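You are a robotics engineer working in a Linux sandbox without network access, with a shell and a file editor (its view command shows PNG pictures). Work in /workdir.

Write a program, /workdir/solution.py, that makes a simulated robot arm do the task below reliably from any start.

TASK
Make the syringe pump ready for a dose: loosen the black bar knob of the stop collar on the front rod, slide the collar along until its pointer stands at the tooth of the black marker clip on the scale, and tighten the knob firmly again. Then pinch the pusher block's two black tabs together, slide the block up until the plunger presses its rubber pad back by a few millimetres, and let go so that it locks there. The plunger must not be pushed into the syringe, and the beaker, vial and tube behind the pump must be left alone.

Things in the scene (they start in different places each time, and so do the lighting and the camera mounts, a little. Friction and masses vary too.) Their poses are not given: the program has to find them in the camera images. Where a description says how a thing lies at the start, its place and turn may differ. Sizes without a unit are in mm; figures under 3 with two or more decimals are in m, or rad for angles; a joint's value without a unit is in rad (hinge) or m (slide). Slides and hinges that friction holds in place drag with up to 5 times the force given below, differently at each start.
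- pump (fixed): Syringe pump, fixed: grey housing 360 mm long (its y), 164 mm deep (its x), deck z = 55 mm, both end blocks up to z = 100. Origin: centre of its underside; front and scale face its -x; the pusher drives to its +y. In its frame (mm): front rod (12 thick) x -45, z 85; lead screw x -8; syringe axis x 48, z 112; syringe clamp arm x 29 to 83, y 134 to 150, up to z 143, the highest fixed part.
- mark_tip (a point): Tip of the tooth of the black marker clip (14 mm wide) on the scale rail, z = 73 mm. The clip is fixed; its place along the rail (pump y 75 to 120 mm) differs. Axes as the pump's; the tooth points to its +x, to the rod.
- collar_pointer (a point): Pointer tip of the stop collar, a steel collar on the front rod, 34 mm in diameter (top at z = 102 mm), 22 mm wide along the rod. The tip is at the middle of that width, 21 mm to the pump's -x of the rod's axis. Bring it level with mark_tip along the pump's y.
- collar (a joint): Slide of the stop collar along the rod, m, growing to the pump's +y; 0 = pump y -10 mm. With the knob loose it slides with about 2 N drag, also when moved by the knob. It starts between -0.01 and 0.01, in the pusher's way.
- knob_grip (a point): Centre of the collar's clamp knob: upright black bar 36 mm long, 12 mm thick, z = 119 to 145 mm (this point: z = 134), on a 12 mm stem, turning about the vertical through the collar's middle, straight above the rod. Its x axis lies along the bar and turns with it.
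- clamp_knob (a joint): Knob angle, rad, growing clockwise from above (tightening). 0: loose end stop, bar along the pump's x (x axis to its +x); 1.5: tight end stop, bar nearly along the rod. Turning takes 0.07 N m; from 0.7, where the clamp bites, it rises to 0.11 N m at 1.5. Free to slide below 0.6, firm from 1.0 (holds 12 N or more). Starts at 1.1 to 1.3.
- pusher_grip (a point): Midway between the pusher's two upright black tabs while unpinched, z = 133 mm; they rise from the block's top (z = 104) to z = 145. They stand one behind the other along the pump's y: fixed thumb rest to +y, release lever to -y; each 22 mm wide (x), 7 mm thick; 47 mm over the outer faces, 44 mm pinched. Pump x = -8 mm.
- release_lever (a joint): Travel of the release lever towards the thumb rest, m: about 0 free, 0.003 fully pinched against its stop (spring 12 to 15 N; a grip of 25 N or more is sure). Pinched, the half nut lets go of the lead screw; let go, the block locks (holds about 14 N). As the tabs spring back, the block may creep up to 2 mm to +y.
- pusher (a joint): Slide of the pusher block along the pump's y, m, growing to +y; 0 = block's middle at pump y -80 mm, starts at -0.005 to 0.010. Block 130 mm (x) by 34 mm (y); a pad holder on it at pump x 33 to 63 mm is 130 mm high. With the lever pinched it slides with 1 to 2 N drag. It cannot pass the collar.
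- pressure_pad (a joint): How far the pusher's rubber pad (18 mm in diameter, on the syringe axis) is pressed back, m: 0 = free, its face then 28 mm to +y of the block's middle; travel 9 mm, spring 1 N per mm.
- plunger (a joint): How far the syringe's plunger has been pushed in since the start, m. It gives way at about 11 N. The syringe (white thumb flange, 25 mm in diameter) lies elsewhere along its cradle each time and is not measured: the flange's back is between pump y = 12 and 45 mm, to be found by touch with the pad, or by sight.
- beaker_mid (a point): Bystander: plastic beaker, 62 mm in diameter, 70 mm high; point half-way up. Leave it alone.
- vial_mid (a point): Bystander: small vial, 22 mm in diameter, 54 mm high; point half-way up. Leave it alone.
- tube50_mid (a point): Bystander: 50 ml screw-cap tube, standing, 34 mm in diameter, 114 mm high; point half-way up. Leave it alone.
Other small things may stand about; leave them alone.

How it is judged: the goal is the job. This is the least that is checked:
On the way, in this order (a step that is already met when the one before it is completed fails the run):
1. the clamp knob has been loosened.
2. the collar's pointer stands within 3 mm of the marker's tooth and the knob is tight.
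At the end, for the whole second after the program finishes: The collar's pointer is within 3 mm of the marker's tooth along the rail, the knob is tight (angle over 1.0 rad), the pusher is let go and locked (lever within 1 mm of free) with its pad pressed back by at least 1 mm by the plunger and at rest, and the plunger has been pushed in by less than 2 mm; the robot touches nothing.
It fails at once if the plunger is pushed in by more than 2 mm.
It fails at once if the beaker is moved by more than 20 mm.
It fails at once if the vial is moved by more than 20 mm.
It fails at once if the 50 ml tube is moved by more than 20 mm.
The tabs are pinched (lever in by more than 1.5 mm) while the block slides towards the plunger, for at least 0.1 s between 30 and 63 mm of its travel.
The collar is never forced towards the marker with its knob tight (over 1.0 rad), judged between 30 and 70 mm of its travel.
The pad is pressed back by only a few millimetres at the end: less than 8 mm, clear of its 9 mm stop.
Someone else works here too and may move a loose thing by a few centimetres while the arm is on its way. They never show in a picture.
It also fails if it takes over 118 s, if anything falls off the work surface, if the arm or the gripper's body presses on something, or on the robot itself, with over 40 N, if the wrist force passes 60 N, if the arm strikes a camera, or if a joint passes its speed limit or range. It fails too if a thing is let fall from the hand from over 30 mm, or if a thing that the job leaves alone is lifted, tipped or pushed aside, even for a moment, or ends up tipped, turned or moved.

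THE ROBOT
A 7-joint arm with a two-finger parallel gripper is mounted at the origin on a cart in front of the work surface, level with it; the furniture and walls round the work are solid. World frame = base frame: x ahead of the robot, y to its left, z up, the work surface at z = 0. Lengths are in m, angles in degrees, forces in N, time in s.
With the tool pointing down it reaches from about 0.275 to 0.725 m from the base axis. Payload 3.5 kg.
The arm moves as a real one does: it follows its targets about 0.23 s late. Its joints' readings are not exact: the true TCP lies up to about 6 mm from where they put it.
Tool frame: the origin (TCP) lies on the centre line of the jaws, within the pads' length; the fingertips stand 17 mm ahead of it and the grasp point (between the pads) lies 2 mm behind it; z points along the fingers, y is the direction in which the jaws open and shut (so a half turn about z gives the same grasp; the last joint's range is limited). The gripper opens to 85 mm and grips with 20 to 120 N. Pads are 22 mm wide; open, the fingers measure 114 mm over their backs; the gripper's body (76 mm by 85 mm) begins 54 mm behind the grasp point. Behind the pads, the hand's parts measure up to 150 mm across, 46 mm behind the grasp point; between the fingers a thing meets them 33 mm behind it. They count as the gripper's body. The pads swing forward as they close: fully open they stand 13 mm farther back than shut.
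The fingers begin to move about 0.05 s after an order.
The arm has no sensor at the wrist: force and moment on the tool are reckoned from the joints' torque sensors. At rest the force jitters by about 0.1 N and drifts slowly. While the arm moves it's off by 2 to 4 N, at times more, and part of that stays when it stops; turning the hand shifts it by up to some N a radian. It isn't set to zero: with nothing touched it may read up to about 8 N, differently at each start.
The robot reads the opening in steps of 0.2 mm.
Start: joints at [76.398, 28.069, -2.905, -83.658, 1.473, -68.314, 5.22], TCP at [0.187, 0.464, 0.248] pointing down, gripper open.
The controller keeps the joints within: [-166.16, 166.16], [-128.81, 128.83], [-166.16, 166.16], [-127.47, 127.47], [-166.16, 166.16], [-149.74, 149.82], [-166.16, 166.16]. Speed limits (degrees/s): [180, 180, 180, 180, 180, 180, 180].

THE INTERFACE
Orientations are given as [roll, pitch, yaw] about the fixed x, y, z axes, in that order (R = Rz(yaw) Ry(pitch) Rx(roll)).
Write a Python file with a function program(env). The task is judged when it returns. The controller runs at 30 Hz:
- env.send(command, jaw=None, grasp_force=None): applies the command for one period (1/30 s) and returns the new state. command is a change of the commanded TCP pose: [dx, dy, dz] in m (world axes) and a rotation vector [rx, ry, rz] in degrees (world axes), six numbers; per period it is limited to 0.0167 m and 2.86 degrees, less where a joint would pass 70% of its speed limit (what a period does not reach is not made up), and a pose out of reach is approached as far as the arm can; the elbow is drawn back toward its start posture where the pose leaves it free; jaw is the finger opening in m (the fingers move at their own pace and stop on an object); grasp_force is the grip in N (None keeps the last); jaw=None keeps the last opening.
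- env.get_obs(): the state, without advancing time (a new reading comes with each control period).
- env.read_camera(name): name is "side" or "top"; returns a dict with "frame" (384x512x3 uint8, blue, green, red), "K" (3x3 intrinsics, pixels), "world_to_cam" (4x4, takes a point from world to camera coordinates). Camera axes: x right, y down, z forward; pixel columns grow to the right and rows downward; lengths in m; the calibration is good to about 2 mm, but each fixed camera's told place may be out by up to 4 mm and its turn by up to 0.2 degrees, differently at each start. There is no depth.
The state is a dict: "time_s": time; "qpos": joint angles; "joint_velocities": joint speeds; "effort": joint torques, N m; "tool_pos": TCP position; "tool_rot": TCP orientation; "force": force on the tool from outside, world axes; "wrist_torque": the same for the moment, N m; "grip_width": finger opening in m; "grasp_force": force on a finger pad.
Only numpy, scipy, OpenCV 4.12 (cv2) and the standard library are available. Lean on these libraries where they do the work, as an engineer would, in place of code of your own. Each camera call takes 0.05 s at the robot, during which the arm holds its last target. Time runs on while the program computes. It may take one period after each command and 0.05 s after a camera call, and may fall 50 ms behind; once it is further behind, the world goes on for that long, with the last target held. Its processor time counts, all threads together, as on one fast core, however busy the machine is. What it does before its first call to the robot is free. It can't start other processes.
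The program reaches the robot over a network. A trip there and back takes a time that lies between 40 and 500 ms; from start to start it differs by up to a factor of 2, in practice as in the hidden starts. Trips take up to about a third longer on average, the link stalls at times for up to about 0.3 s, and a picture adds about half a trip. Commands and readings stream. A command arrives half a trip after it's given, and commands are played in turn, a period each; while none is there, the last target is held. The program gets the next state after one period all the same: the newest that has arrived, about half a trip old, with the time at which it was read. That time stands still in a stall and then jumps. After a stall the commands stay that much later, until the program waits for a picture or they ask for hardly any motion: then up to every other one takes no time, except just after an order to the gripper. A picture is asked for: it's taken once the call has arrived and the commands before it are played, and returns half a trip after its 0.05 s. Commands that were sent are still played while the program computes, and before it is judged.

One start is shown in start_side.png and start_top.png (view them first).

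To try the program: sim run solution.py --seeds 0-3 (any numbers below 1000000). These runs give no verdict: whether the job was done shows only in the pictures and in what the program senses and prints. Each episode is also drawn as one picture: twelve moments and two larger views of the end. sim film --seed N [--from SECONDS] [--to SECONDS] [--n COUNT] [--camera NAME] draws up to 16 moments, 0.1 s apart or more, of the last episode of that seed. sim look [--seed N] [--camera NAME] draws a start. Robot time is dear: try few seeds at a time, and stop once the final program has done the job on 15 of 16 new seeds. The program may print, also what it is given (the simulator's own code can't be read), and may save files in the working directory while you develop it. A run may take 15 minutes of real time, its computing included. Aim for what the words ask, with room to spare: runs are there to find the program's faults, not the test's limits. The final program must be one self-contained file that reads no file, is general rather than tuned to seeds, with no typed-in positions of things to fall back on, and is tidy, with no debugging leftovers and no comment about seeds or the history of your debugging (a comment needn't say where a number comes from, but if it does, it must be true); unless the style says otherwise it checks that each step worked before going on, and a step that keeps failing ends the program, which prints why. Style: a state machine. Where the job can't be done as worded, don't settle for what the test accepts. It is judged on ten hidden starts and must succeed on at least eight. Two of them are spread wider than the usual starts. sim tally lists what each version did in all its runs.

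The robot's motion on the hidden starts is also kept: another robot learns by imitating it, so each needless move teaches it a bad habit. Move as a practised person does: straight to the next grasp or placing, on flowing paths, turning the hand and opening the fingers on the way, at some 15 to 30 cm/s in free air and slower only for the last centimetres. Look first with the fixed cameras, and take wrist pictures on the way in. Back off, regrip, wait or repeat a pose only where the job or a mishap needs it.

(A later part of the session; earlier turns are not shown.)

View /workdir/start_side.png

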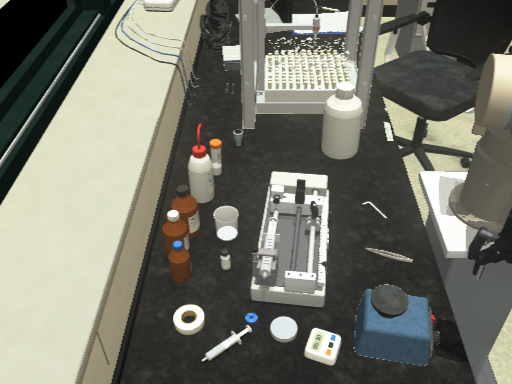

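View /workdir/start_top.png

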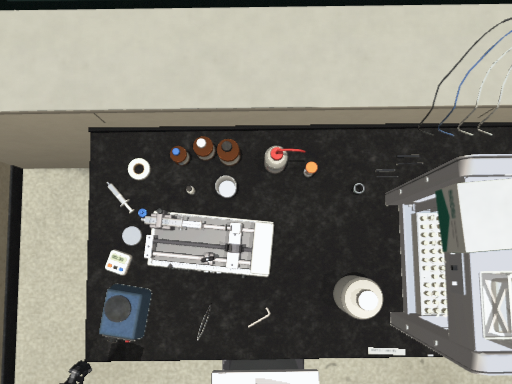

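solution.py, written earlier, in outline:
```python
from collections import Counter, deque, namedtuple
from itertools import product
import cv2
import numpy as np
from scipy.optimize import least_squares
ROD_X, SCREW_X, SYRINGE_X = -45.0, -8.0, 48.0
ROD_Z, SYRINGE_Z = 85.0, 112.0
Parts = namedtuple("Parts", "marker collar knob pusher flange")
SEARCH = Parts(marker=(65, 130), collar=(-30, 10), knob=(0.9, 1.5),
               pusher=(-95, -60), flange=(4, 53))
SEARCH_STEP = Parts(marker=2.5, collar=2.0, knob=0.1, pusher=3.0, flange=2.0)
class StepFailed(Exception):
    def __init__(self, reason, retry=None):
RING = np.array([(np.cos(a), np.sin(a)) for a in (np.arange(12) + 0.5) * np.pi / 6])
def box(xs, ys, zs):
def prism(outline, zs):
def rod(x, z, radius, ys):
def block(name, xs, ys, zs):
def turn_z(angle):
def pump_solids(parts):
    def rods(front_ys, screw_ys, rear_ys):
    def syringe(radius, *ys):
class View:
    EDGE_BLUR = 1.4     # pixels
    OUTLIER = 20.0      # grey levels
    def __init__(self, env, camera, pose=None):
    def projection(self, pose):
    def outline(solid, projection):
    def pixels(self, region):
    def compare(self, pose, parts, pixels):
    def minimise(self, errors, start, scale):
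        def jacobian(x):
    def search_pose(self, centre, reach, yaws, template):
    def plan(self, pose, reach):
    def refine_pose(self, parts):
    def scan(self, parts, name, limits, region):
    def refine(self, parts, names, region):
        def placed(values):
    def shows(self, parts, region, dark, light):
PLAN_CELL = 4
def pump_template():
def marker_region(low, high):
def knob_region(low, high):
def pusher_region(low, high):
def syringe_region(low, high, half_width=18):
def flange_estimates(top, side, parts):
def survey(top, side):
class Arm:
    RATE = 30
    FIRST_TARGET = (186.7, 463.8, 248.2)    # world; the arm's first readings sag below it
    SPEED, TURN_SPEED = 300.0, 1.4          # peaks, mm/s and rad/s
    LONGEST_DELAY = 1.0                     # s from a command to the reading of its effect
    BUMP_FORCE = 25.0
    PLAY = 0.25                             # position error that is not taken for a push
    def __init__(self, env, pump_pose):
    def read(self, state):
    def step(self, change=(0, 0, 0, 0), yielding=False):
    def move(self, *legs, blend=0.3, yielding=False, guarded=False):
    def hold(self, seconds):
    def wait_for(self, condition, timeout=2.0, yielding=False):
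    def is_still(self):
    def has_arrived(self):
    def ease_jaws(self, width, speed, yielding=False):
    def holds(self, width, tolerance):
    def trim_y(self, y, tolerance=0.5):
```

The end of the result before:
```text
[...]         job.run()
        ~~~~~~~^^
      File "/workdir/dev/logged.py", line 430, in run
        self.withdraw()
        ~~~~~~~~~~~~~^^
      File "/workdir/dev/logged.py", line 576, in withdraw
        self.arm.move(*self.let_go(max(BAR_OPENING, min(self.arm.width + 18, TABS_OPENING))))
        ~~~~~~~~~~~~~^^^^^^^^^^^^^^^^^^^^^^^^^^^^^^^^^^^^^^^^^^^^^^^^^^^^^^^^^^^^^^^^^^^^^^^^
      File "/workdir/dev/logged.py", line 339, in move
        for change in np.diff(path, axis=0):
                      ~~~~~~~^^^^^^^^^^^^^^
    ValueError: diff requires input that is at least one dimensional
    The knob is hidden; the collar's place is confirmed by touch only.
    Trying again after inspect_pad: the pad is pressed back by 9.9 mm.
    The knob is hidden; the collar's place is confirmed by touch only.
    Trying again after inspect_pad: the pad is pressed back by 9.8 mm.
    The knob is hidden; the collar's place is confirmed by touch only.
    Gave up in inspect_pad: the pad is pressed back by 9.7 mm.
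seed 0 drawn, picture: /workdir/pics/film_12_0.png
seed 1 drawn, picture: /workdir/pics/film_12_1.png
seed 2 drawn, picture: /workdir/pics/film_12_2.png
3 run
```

```bash
cd /workdir; cat > dev/an.py <<'E'
import sys,pickle,glob,os
sys.path.insert(0,'.')
from solution import *
np.set_printoptions(precision=2,suppress=True,linewidth=170)
fs=sorted(glob.glob('data/run_*.pkl'),key=os.path.getmtime)[-int(sys.argv[1]):]
def view(c,pose):
    class E: read_camera=staticmethod(lambda n:c)
    return View(E,'',pose)
def plot(xs,ys,xr,yr,w=500,h=400,gx=5,gy=5):
    im=np.full((h,w,3),255,np.uint8);X=lambda x:((np.array(x)-xr[0])/(xr[1]-xr[0])*w).astype(int);Y=lambda y:(h-(np.array(y)-yr[0])/(yr[1]-yr[0])*h).astype(int)
    for x in np.arange(-200,200,gx): cv2.line(im,(int(X(x)),0),(int(X(x)),h),(220,)*3 if x else (0,0,0))
    for y in np.arange(-200,200,gy): cv2.line(im,(0,int(Y(y))),(w,int(Y(y))),(220,)*3 if y else (0,0,0))
    for y,c in zip(ys,[(0,0,255),(0,150,0),(255,0,0),(0,0,0)]): cv2.polylines(im,[np.c_[X(xs),Y(y)].astype(np.int32)],False,c)
    return im
if __name__=='__main__':
  rows=[]
  for f in fs:
    L,pics,ev,poses=pickle.load(open(f,'rb'));P0=Parts(*ev[0][3]);print(f,np.array(P0))
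    t=[]
    for n,c in pics[2:4]:
        v=view(c,poses[n]);u,w=v.outline(box((0,),(0,),(100,)),v.projection(v.pose))[0].astype(int)
        t.append(cv2.resize(c['frame'][w-55:w+55,u-70:u+70],(510,400),interpolation=cv2.INTER_CUBIC))
    e=[e for e in ev if e[0]=='slide_pusher'][0];S=L[e[1]:e[2]]
    t.append(plot(S[:,7]-e[4][1]-1.5+28-P0.flange,[-S[:,11]+np.median(S[:,11])],(-25,10),(-6,10),gy=1))
    t.append(plot(L[:,0],(L[:,10:13]-L[0,10:13]).T,(0,28),(-30,30)))
    rows.append(np.hstack(t))
    e=[e for e in ev if e[0]=='pinch_tabs'][0]
    print('expected centre',P0.pusher+e[4][1]);print(L[e[1]+18:e[2]+6:3][:,[2,6,7,10,11,13,14]])
  cv2.imwrite('/tmp/a.png',np.vstack(rows))
E
python3 dev/an.py 2; sim film --seed 2 --from 5 --to 27 --n 12
```

View /tmp/a.png

View /workdir/pics/film_12_2.png

```text
data/run_74141991.pkl [ 93.66 -13.46   1.14 -73.22  12.36]
expected centre -79.12173472246027
[[-77.62  -4.33 -77.63  -6.95  -3.71  56.11   0.  ]
 [-77.62  -4.26 -77.65  -6.78  -3.63  54.12   0.  ]
 [-77.62  -4.21 -78.56  -6.86  -5.66  51.79   0.98]
 [-77.62  -4.17 -79.59  -7.19  -9.29  48.97   3.54]
 [-77.62  -4.12 -80.18  -7.76  -9.62  46.98   3.47]
 [-77.62  -4.09 -79.47  -8.64  -3.91  44.32  14.93]
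 [-77.08  -4.06 -78.93 -10.09  -2.65  42.83  44.09]
 [-74.32  -4.05 -78.94 -10.31  -3.19  42.83  44.05]]
data/run_78057072.pkl [115.44  -3.24   1.29 -84.1   42.21]
expected centre -88.70054687858593
[[-87.2   -4.47 -87.15   9.64  -3.38  59.26   0.  ]
 [-87.2   -4.41 -87.43   8.9   -5.34  57.44   0.82]
 [-87.2   -4.36 -88.44   9.39  -7.94  54.95   2.04]
 [-87.2   -4.3  -89.14   9.53  -9.79  51.96   2.62]
 [-87.2   -4.26 -88.85   9.83  -8.43  50.3    2.5 ]
 [-87.2   -4.21 -88.81   9.53  -8.56  47.64   2.69]
 [-87.2   -4.18 -88.64   7.9   -5.75  45.65  11.44]
 [-87.2   -4.18 -87.67   8.22  -2.99  44.49  15.22]
 [-87.2   -4.14 -87.23   7.24  -4.81  43.33  22.5 ]
 [-85.    -4.15 -87.14   7.71  -3.58  42.83  44.37]
 [-78.61  -4.15 -87.13   7.61  -3.5   42.83  44.38]]
picture: /workdir/pics/part_0_2.png
```

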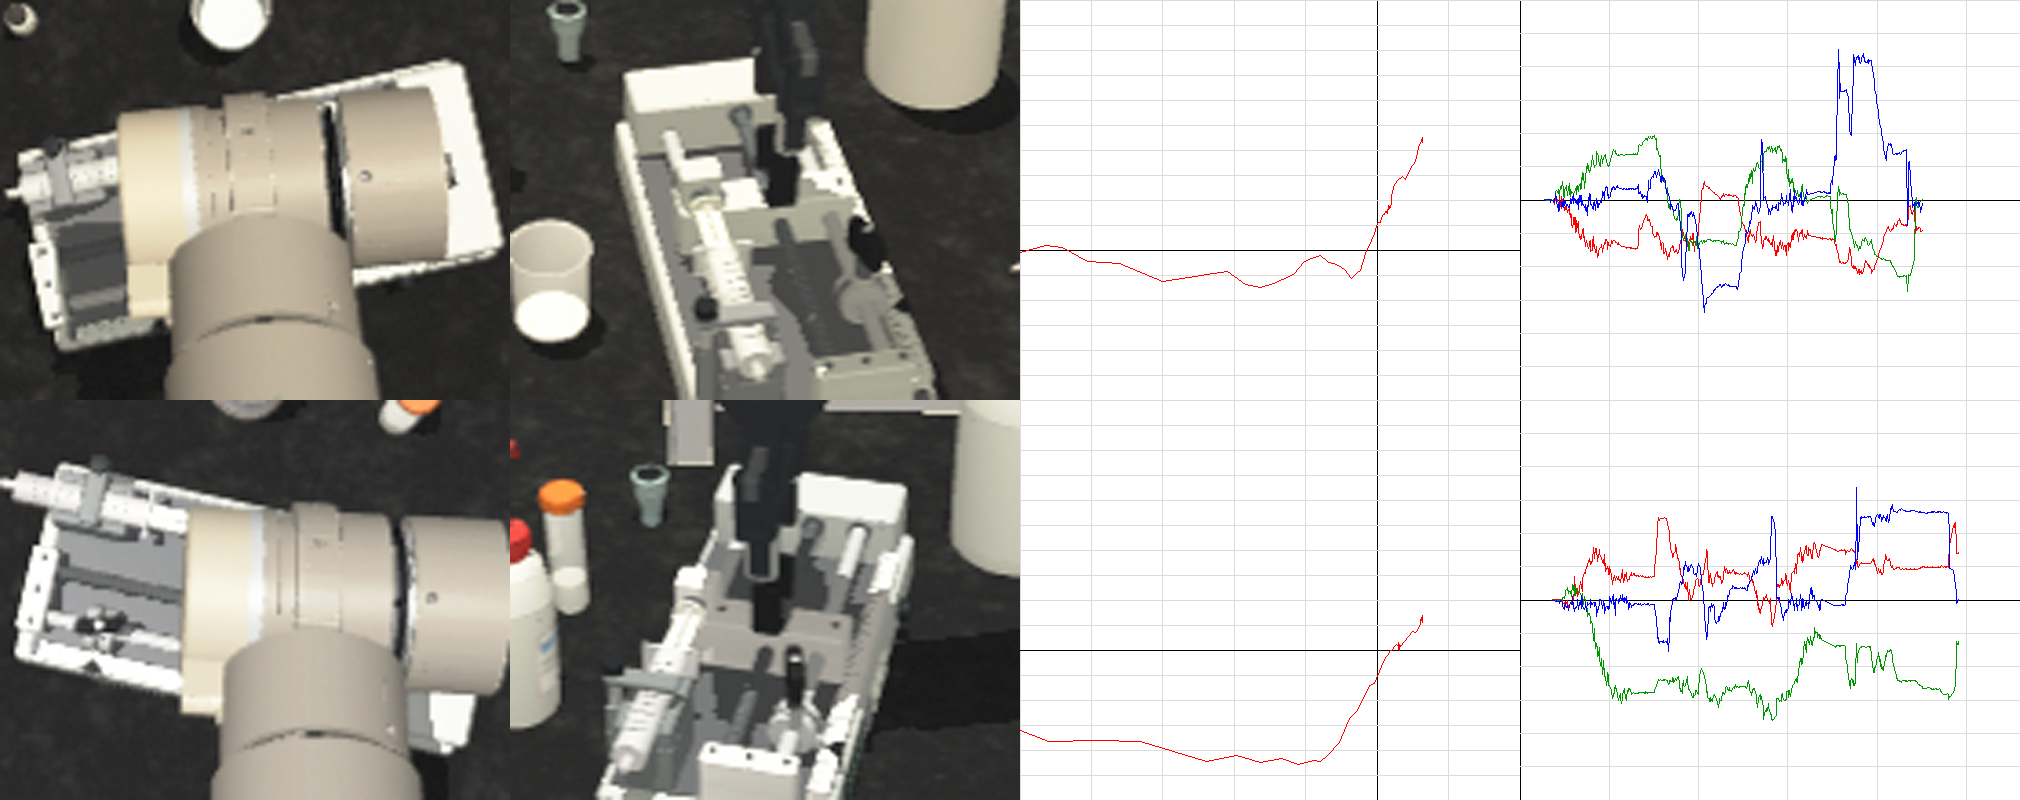

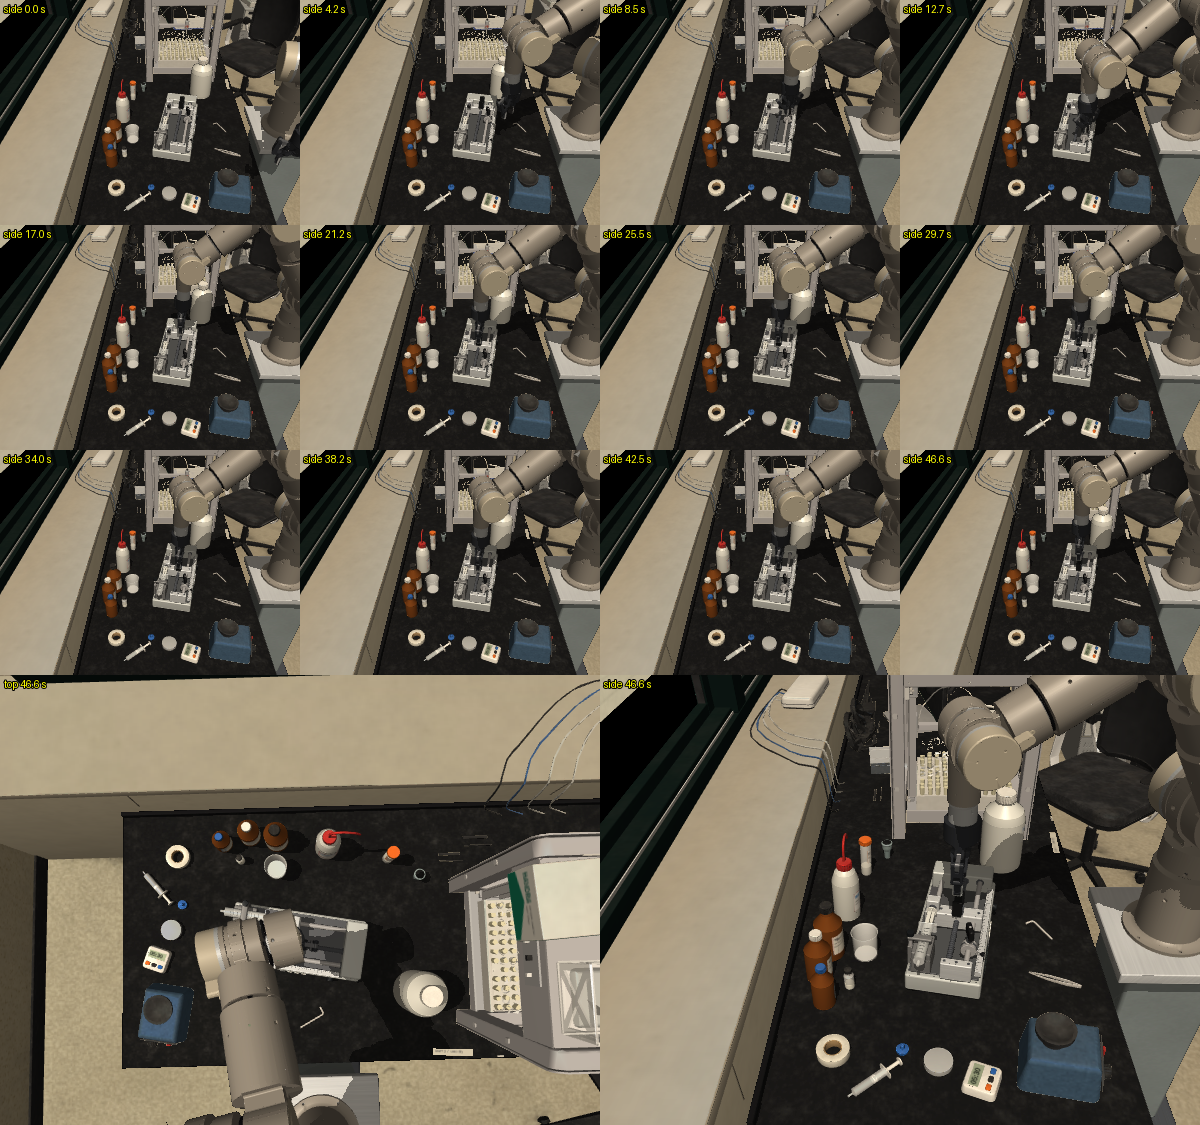

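```bash
cd /workdir; cat > dev/dump.py <<'E'
from an import *
for f in fs:
    L,pics,ev,poses=pickle.load(open(f,'rb'));print(f)
    for e in ev:
        if e[0] in sys.argv[3:]:
            print(e[0])
            for r in L[e[1]:e[2]:int(sys.argv[2])]: print(' '.join('%7.2f'%v for v in r))
E
python3 dev/dump.py 2 4 grip_knob loosen_knob tighten_knob
```

```text
data/run_74141991.pkl
grip_knob
   5.17  -45.00  -13.46  136.00   -1.14   39.20  -45.22  -13.24  139.54   -1.14   -7.54    2.62    0.39   40.01    0.00
   5.32  -45.01  -13.46  136.00   -1.14   36.00  -45.29  -13.53  136.34   -1.14   -7.16    3.14    0.64   40.01    0.00
   5.44  -45.12  -13.46  136.00   -1.14   32.80  -45.31  -13.49  135.63   -1.14   -7.65    2.50    0.94   40.01    0.00
   5.58  -45.12  -13.46  136.00   -1.14   29.60  -44.99  -13.55  136.05   -1.14   -7.75    2.47    0.55   39.34    0.00
   5.70  -45.12  -13.46  136.00   -1.14   26.40  -44.97  -13.50  136.11   -1.14   -7.99    2.57    0.43   36.19    0.00
   5.84  -45.12  -13.46  136.00   -1.14   23.20  -45.00  -13.50  136.10   -1.14   -7.97    2.44    0.48   32.87    0.00
   5.98  -45.12  -13.46  136.00   -1.14   20.00  -45.08  -13.50  136.11   -1.14   -8.30    2.59    0.41   29.38    0.00
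   6.12  -45.12  -13.46  136.00   -1.14   16.80  -45.09  -13.50  136.11   -1.14   -8.21    2.60    0.39   26.06    0.00
   6.23  -45.12  -13.46  136.00   -1.14   13.60  -45.10  -13.49  136.10   -1.14   -8.20    2.65    0.38   23.41    0.00
   6.35  -45.12  -13.46  136.00   -1.14   10.40  -45.10  -13.49  136.10   -1.14   -8.35    2.58    0.34   20.42    0.00
   6.53  -45.12  -13.46  136.00   -1.14    8.00  -45.10  -13.49  136.10   -1.14   -8.26    2.58    0.44   16.27    0.00
   6.64  -45.09  -13.46  136.00   -1.14    8.00  -44.78  -13.36  136.15   -1.14   -6.96    3.41    0.13   13.78    0.44
loosen_knob
   6.78  -44.78  -13.40  136.00   -1.14    0.00  -44.31  -13.07  136.19   -1.14   -5.41    3.98    0.03   11.62   19.72
   6.92  -44.63  -13.34  136.00   -1.11    0.00  -44.35  -13.08  136.20   -1.14   -4.35    4.55   -0.81   11.62   19.63
   7.04  -44.62  -13.34  136.00   -1.06    0.00  -44.38  -13.09  136.19   -1.14   -3.37    4.95   -0.78   11.62   19.70
   7.18  -44.61  -13.34  136.00   -0.97    0.00  -44.36  -13.11  136.26   -1.14   -4.05    5.37    1.73   11.12   51.98
   7.32  -44.61  -13.34  136.00   -0.87    0.00  -44.35  -13.12  136.26   -1.14   -4.82    5.25    1.41   11.12   51.81
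   7.43  -44.61  -13.34  136.00   -0.76    0.00  -44.46  -13.18  136.23   -1.12   -5.76    5.26    2.29   11.12   52.00
   7.58  -44.61  -13.34  136.00   -0.65    0.00  -44.78  -13.36  136.19   -1.06   -6.49    4.89    3.01   11.12   52.10
   7.72  -44.78  -13.35  136.00   -0.55    0.00  -45.20  -13.63  136.14   -0.99   -6.22    3.49    2.88   11.12   52.11
   7.84  -45.16  -13.56  136.00   -0.46    0.00  -45.68  -13.99  136.09   -0.90   -7.39    2.45    1.98   11.12   52.10
   7.98  -45.68  -13.98  136.00   -0.41    0.00  -46.24  -14.50  136.04   -0.79   -7.40   -1.21    2.46   11.12   52.05
   8.09  -46.13  -14.42  136.00   -0.38    0.00  -46.63  -14.94  136.01   -0.70   -9.07   -1.36    2.03   11.12   52.00
   8.25  -46.61  -14.99  136.00   -0.38    0.00  -47.13  -15.59  136.02   -0.58   -9.76   -2.40    0.08   11.12   51.85
   8.38  -47.01  -15.55  136.00   -0.38    0.00  -47.47  -16.11  136.03   -0.49   -8.97   -5.04   -0.76   11.12   51.66
tighten_knob
  11.55  -47.85   91.94  136.00   -0.38    0.00  -47.77   90.07  136.10   -0.38   -0.20  -10.60  -13.86   11.12   49.67
  11.68  -47.67   92.04  136.00   -0.42    0.00  -47.77   90.25  136.10   -0.38   -0.38  -10.84  -14.12   11.12   49.66
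  11.79  -47.26   92.26  136.00   -0.50    0.00  -47.77   90.29  136.10   -0.38   -0.42  -10.77  -14.22   11.12   49.66
  11.92  -46.67   92.57  136.00   -0.62    0.00  -47.77   90.31  136.10   -0.38   -0.51  -10.78  -14.20   11.12   49.66
  12.03  -45.95   92.95  136.00   -0.76    0.00  -47.77   90.33  136.10   -0.38   -0.37  -10.98  -14.27   11.12   49.68
  12.21  -45.19   93.36  136.00   -0.91    0.00  -47.66   90.58  136.10   -0.42   -0.85   -9.88  -14.04   11.12   49.74
  12.35  -44.45   93.75  136.00   -1.06    0.00  -47.39   91.04  136.09   -0.49   -3.10   -8.85  -12.15   11.12   49.97
  12.48  -43.82   94.09  136.00   -1.18    0.00  -46.94   91.68  136.08   -0.60   -4.48   -5.57   -9.40   11.12   50.27
  12.60  -43.36   94.33  136.00   -1.28    0.00  -46.41   92.32  136.07   -0.71   -5.61   -3.38   -7.73   11.12   50.53
  12.72  -43.12   94.46  136.00   -1.32    0.00  -45.74   92.96  136.10   -0.84   -6.89   -2.38   -6.33   11.12   50.85
  12.88  -43.09   94.48  136.00   -1.33    0.00  -44.75   93.72  136.17   -1.01   -6.59   -0.60   -4.49   11.12   51.19
  13.01  -43.09   94.48  136.00   -1.33    0.00  -43.94   94.18  136.24   -1.13   -6.58   -1.78   -2.37   11.12   51.40
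  13.14  -43.09   94.48  136.00   -1.33    0.00  -43.29   94.48  136.30   -1.23   -6.82    0.10   -2.32   11.12   51.52
data/run_78057072.pkl
grip_knob
   6.09  -45.02   -3.24  136.00   -1.29   39.20  -45.33   -3.12  139.69   -1.29    5.18   -9.83   -7.08   40.01    0.00
   6.18  -45.02   -3.24  136.00   -1.29   36.00  -45.25   -3.38  137.10   -1.29    5.73  -10.02   -6.15   40.01    0.00
   6.33  -45.16   -3.24  136.00   -1.29   32.80  -45.32   -3.38  135.60   -1.29    5.94  -10.33   -6.50   40.01    0.00
   6.46  -45.16   -3.24  136.00   -1.29   29.60  -44.94   -3.35  136.09   -1.29    5.81  -10.52   -6.28   40.01    0.00
   6.61  -45.16   -3.24  136.00   -1.29   26.40  -44.96   -3.28  136.13   -1.29    5.76  -10.47   -6.37   40.01    0.00
   6.69  -45.16   -3.24  136.00   -1.29   23.20  -44.97   -3.28  136.11   -1.29    5.70  -10.45   -6.32   37.85    0.00
   6.88  -45.16   -3.24  136.00   -1.29   20.00  -45.01   -3.29  136.11   -1.29    5.63  -10.38   -6.42   33.37    0.00
   7.00  -45.16   -3.24  136.00   -1.29   16.80  -45.09   -3.28  136.11   -1.29    5.51  -10.31   -6.30   30.54    0.00
   7.16  -45.16   -3.24  136.00   -1.29   13.60  -45.13   -3.28  136.11   -1.29    5.56  -10.38   -6.28   26.73    0.00
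   7.28  -45.16   -3.24  136.00   -1.29   10.40  -45.14   -3.27  136.10   -1.29    5.64  -10.33   -6.36   23.74    0.00
   7.40  -45.16   -3.24  136.00   -1.29    8.00  -45.14   -3.27  136.10   -1.29    5.64  -10.46   -6.34   20.92    0.00
   7.54  -45.16   -3.24  136.00   -1.29    8.00  -44.91   -3.20  136.16   -1.29    6.73   -9.93   -6.68   17.76    0.44
   7.68  -44.51   -3.16  136.00   -1.29    8.00  -43.77   -2.80  136.31   -1.29   12.15   -9.05  -10.29   14.11    3.62
loosen_knob
   7.77  -43.84   -2.98  136.00   -1.28    0.00  -43.19   -2.61  136.37   -1.28   14.16   -8.55  -11.25   12.45   16.58
   7.95  -43.52   -2.88  136.00   -1.25    0.00  -43.18   -2.60  136.38   -1.28   14.34   -8.56  -11.86   12.28   20.48
   8.07  -43.45   -2.86  136.00   -1.19    0.00  -43.18   -2.60  136.38   -1.28   14.42   -8.48  -12.00   12.28   20.42
   8.22  -43.44   -2.86  136.00   -1.09    0.00  -43.18   -2.60  136.38   -1.28   14.16   -8.55  -11.97   12.28   20.36
   8.36  -43.32   -2.83  136.00   -0.97    0.00  -42.96   -2.56  136.46   -1.28   12.06   -8.99  -11.09   11.45   48.47
   8.48  -43.18   -2.81  136.00   -0.83    0.00  -42.85   -2.55  136.42   -1.28    9.45   -8.72   -6.88   11.45   47.80
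   8.55  -43.10   -2.81  136.00   -0.70    0.00  -42.83   -2.57  136.40   -1.28    8.50   -8.21   -5.59   11.45   45.60
   8.73  -43.10   -2.81  136.00   -0.58    0.00  -43.12   -2.79  136.37   -1.22   10.40   -8.33   -5.77   11.29   43.44
   8.88  -43.21   -2.81  136.00   -0.48    0.00  -43.61   -3.04  136.29   -1.13    8.09   -7.97   -4.52   11.29   43.56
   9.01  -43.62   -2.98  136.00   -0.41    0.00  -44.13   -3.37  136.22   -1.03    5.94  -10.19   -2.87   11.29   43.63
   9.12  -44.13   -3.32  136.00   -0.38    0.00  -44.66   -3.78  136.15   -0.92    5.01   -9.38   -2.17   11.29   43.71
   9.26  -44.65   -3.77  136.00   -0.38    0.00  -45.23   -4.34  136.07   -0.79    3.84   -9.31    0.08   11.29   43.78
   9.37  -45.16   -4.30  136.00   -0.38    0.00  -45.65   -4.81  136.05   -0.69    4.36   -8.26   -1.29   11.29   43.52
   9.48  -45.54   -4.79  136.00   -0.38    0.00  -46.02   -5.35  136.04   -0.59    3.66   -9.97   -1.28   11.29   43.59
   9.69  -46.02   -5.47  136.00   -0.38    0.00  -46.51   -6.05  136.06   -0.46    3.11  -11.16   -1.07   11.29   43.52
tighten_knob
  11.96  -46.70  112.86  136.00   -0.38    0.00  -47.08  112.71  136.16   -0.38    6.63   -9.63   -3.61   11.29   44.75
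  12.09  -46.56  112.99  136.00   -0.42    0.00  -47.06  112.84  136.16   -0.38    6.19   -9.54   -3.76   11.29   44.83
  12.18  -46.23  113.27  136.00   -0.50    0.00  -47.06  112.83  136.16   -0.38    6.07   -9.49   -3.96   11.29   44.83
  12.33  -45.77  113.68  136.00   -0.62    0.00  -47.06  112.84  136.16   -0.38    6.10   -9.50   -3.85   11.29   44.80
  12.47  -45.20  114.17  136.00   -0.76    0.00  -47.06  112.84  136.16   -0.38    5.99   -9.55   -3.81   11.29   44.81
  12.62  -44.60  114.69  136.00   -0.91    0.00  -47.06  112.85  136.16   -0.38    6.03   -9.62   -3.91   11.29   45.05
  12.75  -44.02  115.20  136.00   -1.06    0.00  -47.00  113.02  136.17   -0.41    5.57   -9.12   -3.54   11.29   45.23
  12.88  -43.52  115.63  136.00   -1.18    0.00  -46.81  113.39  136.17   -0.47    5.41  -10.10   -3.03   11.29   45.33
  13.00  -43.16  115.94  136.00   -1.28    0.00  -46.49  113.96  136.17   -0.56    5.01   -9.99   -1.93   11.29   45.46
  13.15  -42.97  116.11  136.00   -1.32    0.00  -45.90  114.80  136.16   -0.70    4.01  -10.03   -1.87   11.29   45.59
  13.28  -42.95  116.13  136.00   -1.33    0.00  -45.26  115.53  136.20   -0.83    2.79  -12.61   -1.63   11.29   45.93
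  13.41  -42.95  116.13  136.00   -1.33    0.00  -44.49  116.23  136.27   -0.97    0.39  -10.97    0.22   11.29   46.61
  13.46  -42.95  116.13  136.00   -1.33    0.00  -44.19  116.45  136.30   -1.02    0.36  -11.24   -0.11   11.29   46.92
  13.61  -42.95  116.13  136.00   -1.33    0.00  -43.37  116.98  136.37   -1.16    2.46  -12.71    0.49   11.29   47.92
```

```bash
cd /workdir; python3 dev/dump.py 2 1 pinch_tabs | awk 'NF<5 || $14<59' | cut -c1-8,41-; python3 dev/dump.py 2 5 slide_collar slide_pusher release_tabs
```

View /workdir/pics/part_0_2.png

```text
data/run
pinch_ta
  17.19   49.20   -4.41  -77.61  136.08   -0.00   -6.85   -3.53   -0.27   58.43    0.00
  17.23   48.40   -4.38  -77.61  136.08   -0.00   -6.93   -3.46   -0.24   57.77    0.00
  17.26   47.60   -4.35  -77.62  136.09   -0.00   -6.98   -3.64   -0.20   56.94    0.00
  17.29   46.80   -4.33  -77.63  136.09   -0.00   -6.95   -3.71   -0.18   56.11    0.00
  17.32   46.00   -4.31  -77.65  136.09   -0.00   -6.84   -3.61   -0.09   55.61    0.00
  17.35   45.20   -4.28  -77.65  136.09   -0.00   -6.78   -3.63   -0.29   54.95    0.00
  17.38   44.40   -4.26  -77.65  136.08   -0.00   -6.78   -3.63   -0.27   54.12    0.00
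  17.40   43.60   -4.24  -77.72  136.09   -0.00   -6.96   -4.68    0.90   53.45    0.71
  17.43   42.80   -4.21  -78.04  136.21   -0.00   -7.16   -6.30    1.64   52.62    1.17
  17.48   42.00   -4.21  -78.56  136.39   -0.00   -6.86   -5.66    1.05   51.79    0.98
  17.52   41.20   -4.20  -78.86  136.50   -0.00   -6.99   -7.29    1.51   50.96    1.65
  17.52   40.40   -4.20  -78.86  136.50   -0.00   -6.99   -7.29    1.51   50.96    1.65
  17.59   39.60   -4.17  -79.59  136.76   -0.00   -7.19   -9.29    4.71   48.97    3.54
  17.62   38.80   -4.16  -79.91  136.87   -0.00   -7.50   -9.95    5.33   48.14    3.85
  17.66   38.00   -4.14  -80.12  136.96   -0.00   -7.86  -10.40    5.47   47.31    3.96
  17.68   38.00   -4.12  -80.18  137.00   -0.00   -7.76   -9.62    4.65   46.98    3.47
  17.72   38.00   -4.09  -80.23  137.05   -0.00   -7.77   -9.23    4.85   46.15    3.46
  17.75   38.00   -4.09  -80.01  137.14   -0.00   -8.34   -7.88    5.73   45.48   11.32
  17.79   38.00   -4.09  -79.47  137.23   -0.00   -8.64   -3.91   17.29   44.32   14.93
  17.82   38.00   -4.08  -79.13  137.34   -0.00   -9.29   -2.17   19.45   43.66   16.78
data/run
pinch_ta
  18.18   46.00   -4.46  -87.14  136.09   -0.00    9.58   -3.33   -6.55   58.93    0.00
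  18.22   45.20   -4.44  -87.14  136.09   -0.00    9.49   -3.45   -6.36   58.10    0.14
  18.25   44.40   -4.41  -87.43  136.19   -0.00    8.90   -5.34   -5.21   57.44    0.82
  18.32   43.60   -4.37  -88.21  136.42   -0.00    9.57   -6.29   -4.55   55.78    1.09
  18.36   42.80   -4.37  -88.30  136.45   -0.00    9.56   -6.75   -3.23   55.28    1.95
  18.38   42.00   -4.36  -88.44  136.51   -0.00    9.39   -7.94   -3.07   54.95    2.04
  18.38   41.20   -4.36  -88.44  136.51   -0.00    9.39   -7.94   -3.07   54.95    2.04
  18.38   40.40   -4.36  -88.44  136.51   -0.00    9.39   -7.94   -3.07   54.95    2.04
  18.50   39.60   -4.30  -89.14  136.81   -0.00    9.53   -9.79   -0.49   51.96    2.62
  18.51   38.80   -4.29  -89.09  136.80   -0.00    9.65   -8.69   -0.78   51.79    2.56
  18.54   38.00   -4.27  -88.95  136.79   -0.00    9.81   -8.33   -0.86   50.96    2.51
  18.57   38.00   -4.26  -88.85  136.77   -0.00    9.83   -8.43   -0.77   50.30    2.50
  18.61   38.00   -4.24  -88.81  136.76   -0.00    9.69   -8.52   -1.17   49.47    2.50
  18.67   38.00   -4.22  -88.86  136.77   -0.00    9.43   -9.28   -1.03   47.97    2.58
  18.70   38.00   -4.21  -88.81  136.76   -0.00    9.53   -8.56   -0.89   47.64    2.69
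  18.73   38.00   -4.21  -88.84  136.76   -0.00    9.27   -9.30   -0.14   47.31    3.23
  18.77   38.00   -4.19  -88.88  136.79   -0.00    9.47   -9.00   -1.17   46.31    2.57
  18.81   38.00   -4.18  -88.64  136.86   -0.00    7.90   -5.75    2.33   45.65   11.44
  18.84   38.00   -4.17  -88.11  136.95   -0.00    7.57   -4.88    3.82   44.99   13.67
  18.87   38.00   -4.18  -87.67  136.98   -0.00    8.22   -2.99   11.20   44.49   15.22
  18.87   38.00   -4.18  -87.67  136.98   -0.00    8.22   -2.99   11.20   44.49   15.22
  18.87   38.00   -4.18  -87.67  136.98   -0.00    8.22   -2.99   11.20   44.49   15.22
  18.88   38.00   -4.15  -87.49  137.10   -0.00    7.67   -5.85    0.33   43.99   14.24
  18.92   38.00   -4.14  -87.23  137.22   -0.00    7.24   -4.81    1.35   43.33   22.50
data/run_74141991.pkl
slide_collar
   8.52  -47.25  -15.73  136.00   -0.38    0.00  -47.71  -16.51  136.04   -0.43   -8.19   -5.12   -2.32   11.12   51.47
   8.67  -47.28   -9.82  136.00   -0.38    0.00  -47.81  -16.71  136.05   -0.40   -8.91   -7.01   -2.79   11.12   51.39
   8.86  -47.36    3.62  136.00   -0.38    0.00  -47.85  -16.83  136.04   -0.38   -8.87   -6.28   -1.77   11.12   51.64
   9.02  -47.47   22.43  136.00   -0.38    0.00  -47.97  -16.90  136.08   -0.38   -6.69   -6.18   -6.83   11.12   50.80
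   9.18  -47.59   43.61  136.00   -0.38    0.00  -47.94  -13.47  136.14   -0.38   -6.08  -10.34  -13.28   11.12   49.71
   9.36  -47.71   63.76  136.00   -0.38    0.00  -47.85   -2.53  136.05   -0.38   -7.72  -10.43   -4.68   11.12   50.89
   9.52  -47.80   79.67  136.00   -0.38    0.00  -47.78   13.10  136.03   -0.38   -6.92  -10.70   -3.19   11.12   51.17
   9.67  -47.85   88.78  136.00   -0.38    0.00  -47.72   31.10  136.03   -0.38   -6.10  -11.01   -3.69   11.12   51.21
   9.82  -47.86   90.32  136.00   -0.38    0.00  -47.67   50.57  136.02   -0.38   -7.31  -10.70   -4.38   11.12   51.20
   9.97  -47.86   90.32  136.00   -0.38    0.00  -47.65   67.08  136.05   -0.38   -6.45  -10.89   -8.20   11.12   50.92
  10.18  -47.86   90.32  136.00   -0.38    0.00  -47.77   82.90  136.09   -0.38    0.26  -10.31  -12.84   11.12   49.90
  10.35  -47.86   90.32  136.00   -0.38    0.00  -47.85   87.62  136.13   -0.38    1.27  -10.53  -17.31   11.12   49.21
  10.50  -47.86   90.32  136.00   -0.38    0.00  -47.82   88.46  136.12   -0.38    1.03  -10.18  -15.87   11.12   49.34
  10.68  -47.86   90.32  136.00   -0.38    0.00  -47.81   88.68  136.11   -0.38    0.48  -10.26  -15.56   11.12   49.45
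  10.86  -47.86   90.99  136.00   -0.38    0.00  -47.80   88.71  136.11   -0.38    0.13  -10.29  -14.84   11.12   49.49
  11.02  -47.86   91.94  136.00   -0.38    0.00  -47.78   88.71  136.11   -0.38   -0.30  -10.25  -14.36   11.12   49.55
  11.18  -47.86   91.94  136.00   -0.38    0.00  -47.77   88.71  136.10   -0.38   -0.70  -10.29  -13.94   11.12   49.62
  11.34  -47.86   91.94  136.00   -0.38    0.00  -47.78   89.06  136.11   -0.38   -0.53  -10.39  -14.20   11.12   49.63
  11.52  -47.86   91.94  136.00   -0.38    0.00  -47.77   89.98  136.10   -0.38   -0.25  -10.72  -13.83   11.12   49.67
slide_pusher
  17.86   -4.44  -77.49  136.00   -0.00   38.00   -4.07  -78.99  137.47   -0.00   -9.67   -2.30   21.31   42.99   33.86
  18.02   -4.44  -72.92  136.00   -0.00   38.00   -4.04  -78.93  137.58   -0.00  -10.57   -3.35   15.04   42.83   43.98
  18.19   -4.44  -63.00  136.00   -0.00   38.00   -4.05  -78.93  137.58   -0.00  -10.53   -3.41   15.12   42.83   43.98
  18.31   -4.44  -50.38  136.00   -0.00   38.00   -4.05  -78.93  137.58   -0.00  -10.51   -3.72   15.06   42.83   43.87
  18.53   -4.44  -37.55  136.00   -0.00   38.00   -4.04  -76.70  137.65   -0.00   -9.08   -8.82    8.65   42.66   44.51
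  18.69   -4.44  -27.47  136.00   -0.00   38.00   -3.96  -69.74  137.57   -0.00  -11.26  -10.25   20.65   42.66   44.96
  18.86   -4.44  -22.63  136.00    0.00   38.00   -3.89  -58.36  137.57   -0.00  -11.32  -11.02   20.14   42.66   44.97
  19.02   -4.44  -19.85  136.00    0.00   38.00   -3.82  -45.68  137.56   -0.00  -12.17  -11.15   19.43   42.66   45.01
  19.18   -4.44  -17.62  136.00    0.00   38.00   -3.76  -35.06  137.55   -0.00  -12.08  -10.08   20.49   42.66   45.15
  19.34   -4.44  -16.45  136.00    0.00   38.00   -3.73  -28.19  137.55   -0.00  -10.45   -9.81   19.55   42.66   45.23
  19.52   -4.44  -16.34  136.00    0.00   38.00   -3.71  -24.02  137.55   -0.00  -10.97  -11.08   19.28   42.66   45.06
  19.69   -4.44  -16.34  136.00    0.00   38.00   -3.70  -21.39  137.55   -0.00  -12.04  -10.44   19.64   42.66   45.08
  19.85   -4.44  -16.34  136.00    0.00   38.00   -3.70  -20.10  137.57   -0.00  -11.19  -12.25   16.03   42.66   44.26
  20.02   -4.44  -16.34  136.00    0.00   38.00   -3.71  -19.54  137.59   -0.00   -9.83  -12.75   12.82   42.66   43.95
  20.19   -4.44  -16.34  136.00    0.00   38.00   -3.74  -19.29  137.61   -0.00   -8.45  -12.91    9.75   42.66   43.93
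  20.34   -4.44  -15.62  136.00    0.00   38.00   -3.75  -19.15  137.63   -0.00   -7.14  -12.97    7.14   42.66   44.25
  20.47   -4.44  -13.53  136.00    0.00   38.00   -3.76  -19.05  137.64   -0.00   -5.98  -13.25    5.14   42.66   44.51
  20.68   -4.44  -13.45  136.00    0.00   38.00   -3.77  -19.01  137.63   -0.00   -5.55  -13.25    7.15   42.66   44.67
  20.85   -4.44  -13.45  136.00    0.00   38.00   -3.77  -18.75  137.64   -0.00   -5.44  -13.98    6.41   42.66   44.34
  21.02   -4.44  -13.45  136.00    0.00   38.00   -3.76  -17.38  137.65   -0.00   -4.93  -14.85    5.76   42.66   44.47
  21.17   -4.44  -13.45  136.00    0.00   38.00   -3.76  -16.96  137.65   -0.00   -4.38  -15.65    5.68   42.66   44.48
release_tabs
  21.37   -4.44  -13.45  136.00    0.00   43.50   -3.76  -16.83  137.65   -0.00   -4.59  -15.63    5.70   42.66   44.50
  21.52   -4.44  -13.45  136.00    0.00   46.00   -3.76  -16.83  137.65   -0.00   -4.90  -15.60    6.16   42.66   44.49
  21.69   -4.44  -13.45  136.00    0.00   48.50   -3.76  -16.84  137.61   -0.00   -4.31  -17.98   -5.11   42.99   31.05
  21.82   -4.44  -13.45  136.36    0.00   62.00   -3.79  -16.58  137.19   -0.00   -2.05  -15.52    4.60   44.99    9.13
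  21.99   -4.44  -13.45  148.09    0.00   62.00   -3.86  -16.08  136.89   -0.00   -3.10  -14.19   -2.35   47.31    4.63
  22.19   -4.44  -13.45  169.60    0.00   62.00   -4.24  -12.93  135.96   -0.00   -5.43   -3.86   -2.08   59.59    0.00
  22.34   -4.44  -13.45  187.67    0.00   62.00   -4.33  -12.80  136.00   -0.00   -5.29   -4.88   -1.83   61.92    0.00
data/run_78057072.pkl
slide_collar
   9.74  -46.11   -5.39  136.00   -0.38    0.00  -46.59   -6.10  136.06   -0.44    3.64  -10.50   -1.61   11.29   43.52
   9.92  -46.14    1.20  136.00   -0.38    0.00  -46.77   -6.32  136.07   -0.40    5.36  -10.38   -1.11   11.29   43.56
  10.08  -46.22   16.19  136.00   -0.38    0.00  -46.79   -6.44  136.07   -0.39    4.56   -7.33   -0.91   11.29   43.73
  10.25  -46.33   37.16  136.00   -0.38    0.00  -46.87   -6.53  136.10   -0.38    5.96   -7.39   -4.66   11.29   43.51
  10.42  -46.44   60.78  136.00   -0.38    0.00  -47.04   -6.44  136.17   -0.38    8.88   -9.58  -11.29   11.29   43.51
  10.57  -46.56   83.25  136.00   -0.38    0.00  -46.96   -2.54  136.13   -0.38    4.72  -11.34   -6.83   11.29   44.22
  10.72  -46.65  100.98  136.00   -0.38    0.00  -46.98    7.63  136.13   -0.38    5.07  -11.56   -6.21   11.29   44.19
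  10.92  -46.70  111.14  136.00   -0.38    0.00  -46.99   28.20  136.14   -0.38    5.29  -10.74   -8.26   11.29   44.22
  11.07  -46.71  112.86  136.00   -0.38    0.00  -47.03   47.54  136.16   -0.38    5.69  -11.86   -8.91   11.29   44.24
  11.20  -46.71  112.86  136.00   -0.38    0.00  -47.05   66.05  136.16   -0.38    5.53  -11.27   -8.60   11.29   44.30
  11.41  -46.71  112.86  136.00   -0.38    0.00  -47.09   91.34  136.17   -0.38    6.08  -10.42   -6.85   11.29   44.44
  11.57  -46.71  112.86  136.00   -0.38    0.00  -47.12  104.35  136.17   -0.38    6.91   -9.51   -6.48   11.29   44.47
  11.74  -46.71  112.86  136.00   -0.38    0.00  -47.08  110.58  136.17   -0.38    6.32  -10.16   -4.35   11.29   44.60
  11.93  -46.71  112.86  136.00   -0.38    0.00  -47.08  112.49  136.16   -0.38    6.49   -9.82   -3.56   11.29   44.72
slide_pusher
  18.95   -4.65  -86.95  136.00   -0.00   38.00   -4.14  -87.16  137.33   -0.00    7.03   -4.05    1.80   42.83   39.57
  19.18   -4.65  -78.61  136.00   -0.00   38.00   -4.15  -87.13  137.34   -0.00    7.61   -3.50    6.65   42.83   44.38
  19.37   -4.65  -60.50  136.00   -0.00   38.00   -4.14  -87.14  137.34   -0.00    7.52   -3.59    6.73   42.83   44.39
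  19.53   -4.65  -37.47  136.00   -0.00   38.00   -4.14  -87.13  137.34   -0.00    7.59   -3.54    6.72   42.83   44.40
  19.68   -4.65  -14.79  136.00   -0.00   38.00   -4.14  -87.12  137.34   -0.00    7.76   -4.56    6.51   42.83   43.88
  19.82   -4.65    1.92  136.00   -0.00   38.00   -4.15  -85.18  137.37   -0.00    7.96   -7.43    5.70   42.66   43.90
  20.04   -4.65    8.52  136.00    0.00   38.00   -4.12  -67.17  137.36   -0.00    6.10   -4.98    7.12   42.66   43.84
  20.18   -4.65   11.30  136.00    0.00   38.00   -4.09  -50.54  137.37   -0.00    6.74   -5.66    7.17   42.66   43.84
  20.35   -4.65   13.52  136.00    0.00   38.00   -4.07  -26.89  137.37   -0.00    6.41   -6.98    6.94   42.66   43.97
  20.51   -4.65   14.70  136.00    0.00   38.00   -4.06   -8.52  137.37   -0.00    8.48   -4.93    6.12   42.66   44.19
  20.70   -4.65   14.81  136.00    0.00   38.00   -4.06    4.39  137.38   -0.00    8.06   -4.20    6.64   42.66   44.32
  20.80   -4.65   14.81  136.00    0.00   38.00   -4.05    7.63  137.38   -0.00    7.06   -4.33    7.96   42.66   44.24
  21.02   -4.65   14.81  136.00    0.00   38.00   -4.05   10.89  137.40   -0.00    6.91   -7.20    7.51   42.66   43.71
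  21.16   -4.65   14.81  136.00    0.00   38.00   -4.06   12.03  137.41   -0.00    6.94   -8.53    7.46   42.66   43.71
  21.36   -4.65   14.81  136.00    0.00   38.00   -4.06   12.58  137.41   -0.00    6.71   -8.74    8.01   42.66   43.72
  21.53   -4.65   15.06  136.00    0.00   38.00   -4.06   12.67  137.41   -0.00    6.65   -8.59    7.77   42.66   43.72
  21.67   -4.65   16.70  136.00    0.00   38.00   -4.06   12.69  137.41   -0.00    6.77   -8.62    7.57   42.66   43.73
  21.87   -4.65   16.95  136.00    0.00   38.00   -4.06   12.70  137.41   -0.00    6.77   -8.62    7.73   42.66   43.73
  22.03   -4.65   16.95  136.00    0.00   38.00   -4.06   12.70  137.41   -0.00    6.76   -8.59    7.74   42.66   43.73
  22.15   -4.65   16.95  136.00    0.00   38.00   -4.06   12.73  137.41   -0.00    6.66   -8.67    7.61   42.66   43.71
  22.35   -4.65   16.95  136.00    0.00   38.00   -4.06   13.60  137.42   -0.00    6.86   -9.29    7.45   42.66   43.73
  22.49   -4.65   16.95  136.00    0.00   38.00   -4.06   14.10  137.42   -0.00    6.95   -9.53    7.40   42.66   43.72
  22.69   -4.65   16.95  136.00    0.00   38.00   -4.06   14.23  137.43   -0.00    7.01   -9.82    7.28   42.66   43.73
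  22.88   -4.65   17.09  136.00    0.00   38.00   -4.06   14.26  137.42   -0.00    6.92   -9.62    7.42   42.66   43.74
  23.02   -4.65   17.49  136.00    0.00   38.00   -4.06   14.27  137.42   -0.00    7.04   -9.84    7.58   42.66   43.75
  23.14   -4.65   17.51  136.00    0.00   38.00   -4.06   14.27  137.43   -0.00    7.04   -9.83    7.42   42.66   43.75
  23.36   -4.65   17.51  136.00    0.00   38.00   -4.06   14.27  137.43   -0.00    7.04   -9.89    7.52   42.66   43.75
release_tabs
  23.46   -4.65   17.51  136.00    0.00   43.50   -4.06   14.32  137.43   -0.00    7.02   -9.88    7.61   42.66   43.72
  23.63   -4.65   17.51  136.00    0.00   46.00   -4.06   14.57  137.43   -0.00    7.14  -10.53    7.40   42.66   43.72
  23.80   -4.65   17.51  136.00    0.00   48.50   -4.06   14.66  137.43   -0.00    7.07  -10.72    7.48   42.66   43.72
  23.98   -4.65   17.51  136.36    0.00   60.66   -4.06   14.68  137.43   -0.00    7.00  -10.75    7.31   42.66   43.72
  24.06   -4.65   17.51  148.09    0.00   60.66   -4.08   14.73  137.08   -0.00   10.25  -11.17   -0.92   44.32   10.71
  24.27   -4.65   17.51  169.60    0.00   60.66   -4.16   15.09  136.55   -0.00   13.29  -10.34   -1.28   47.48    3.91
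  24.47   -4.65   17.51  187.67    0.00   60.66   -5.18   18.23  135.56   -0.00    9.11   -2.74   -6.15   59.93    0.00
```

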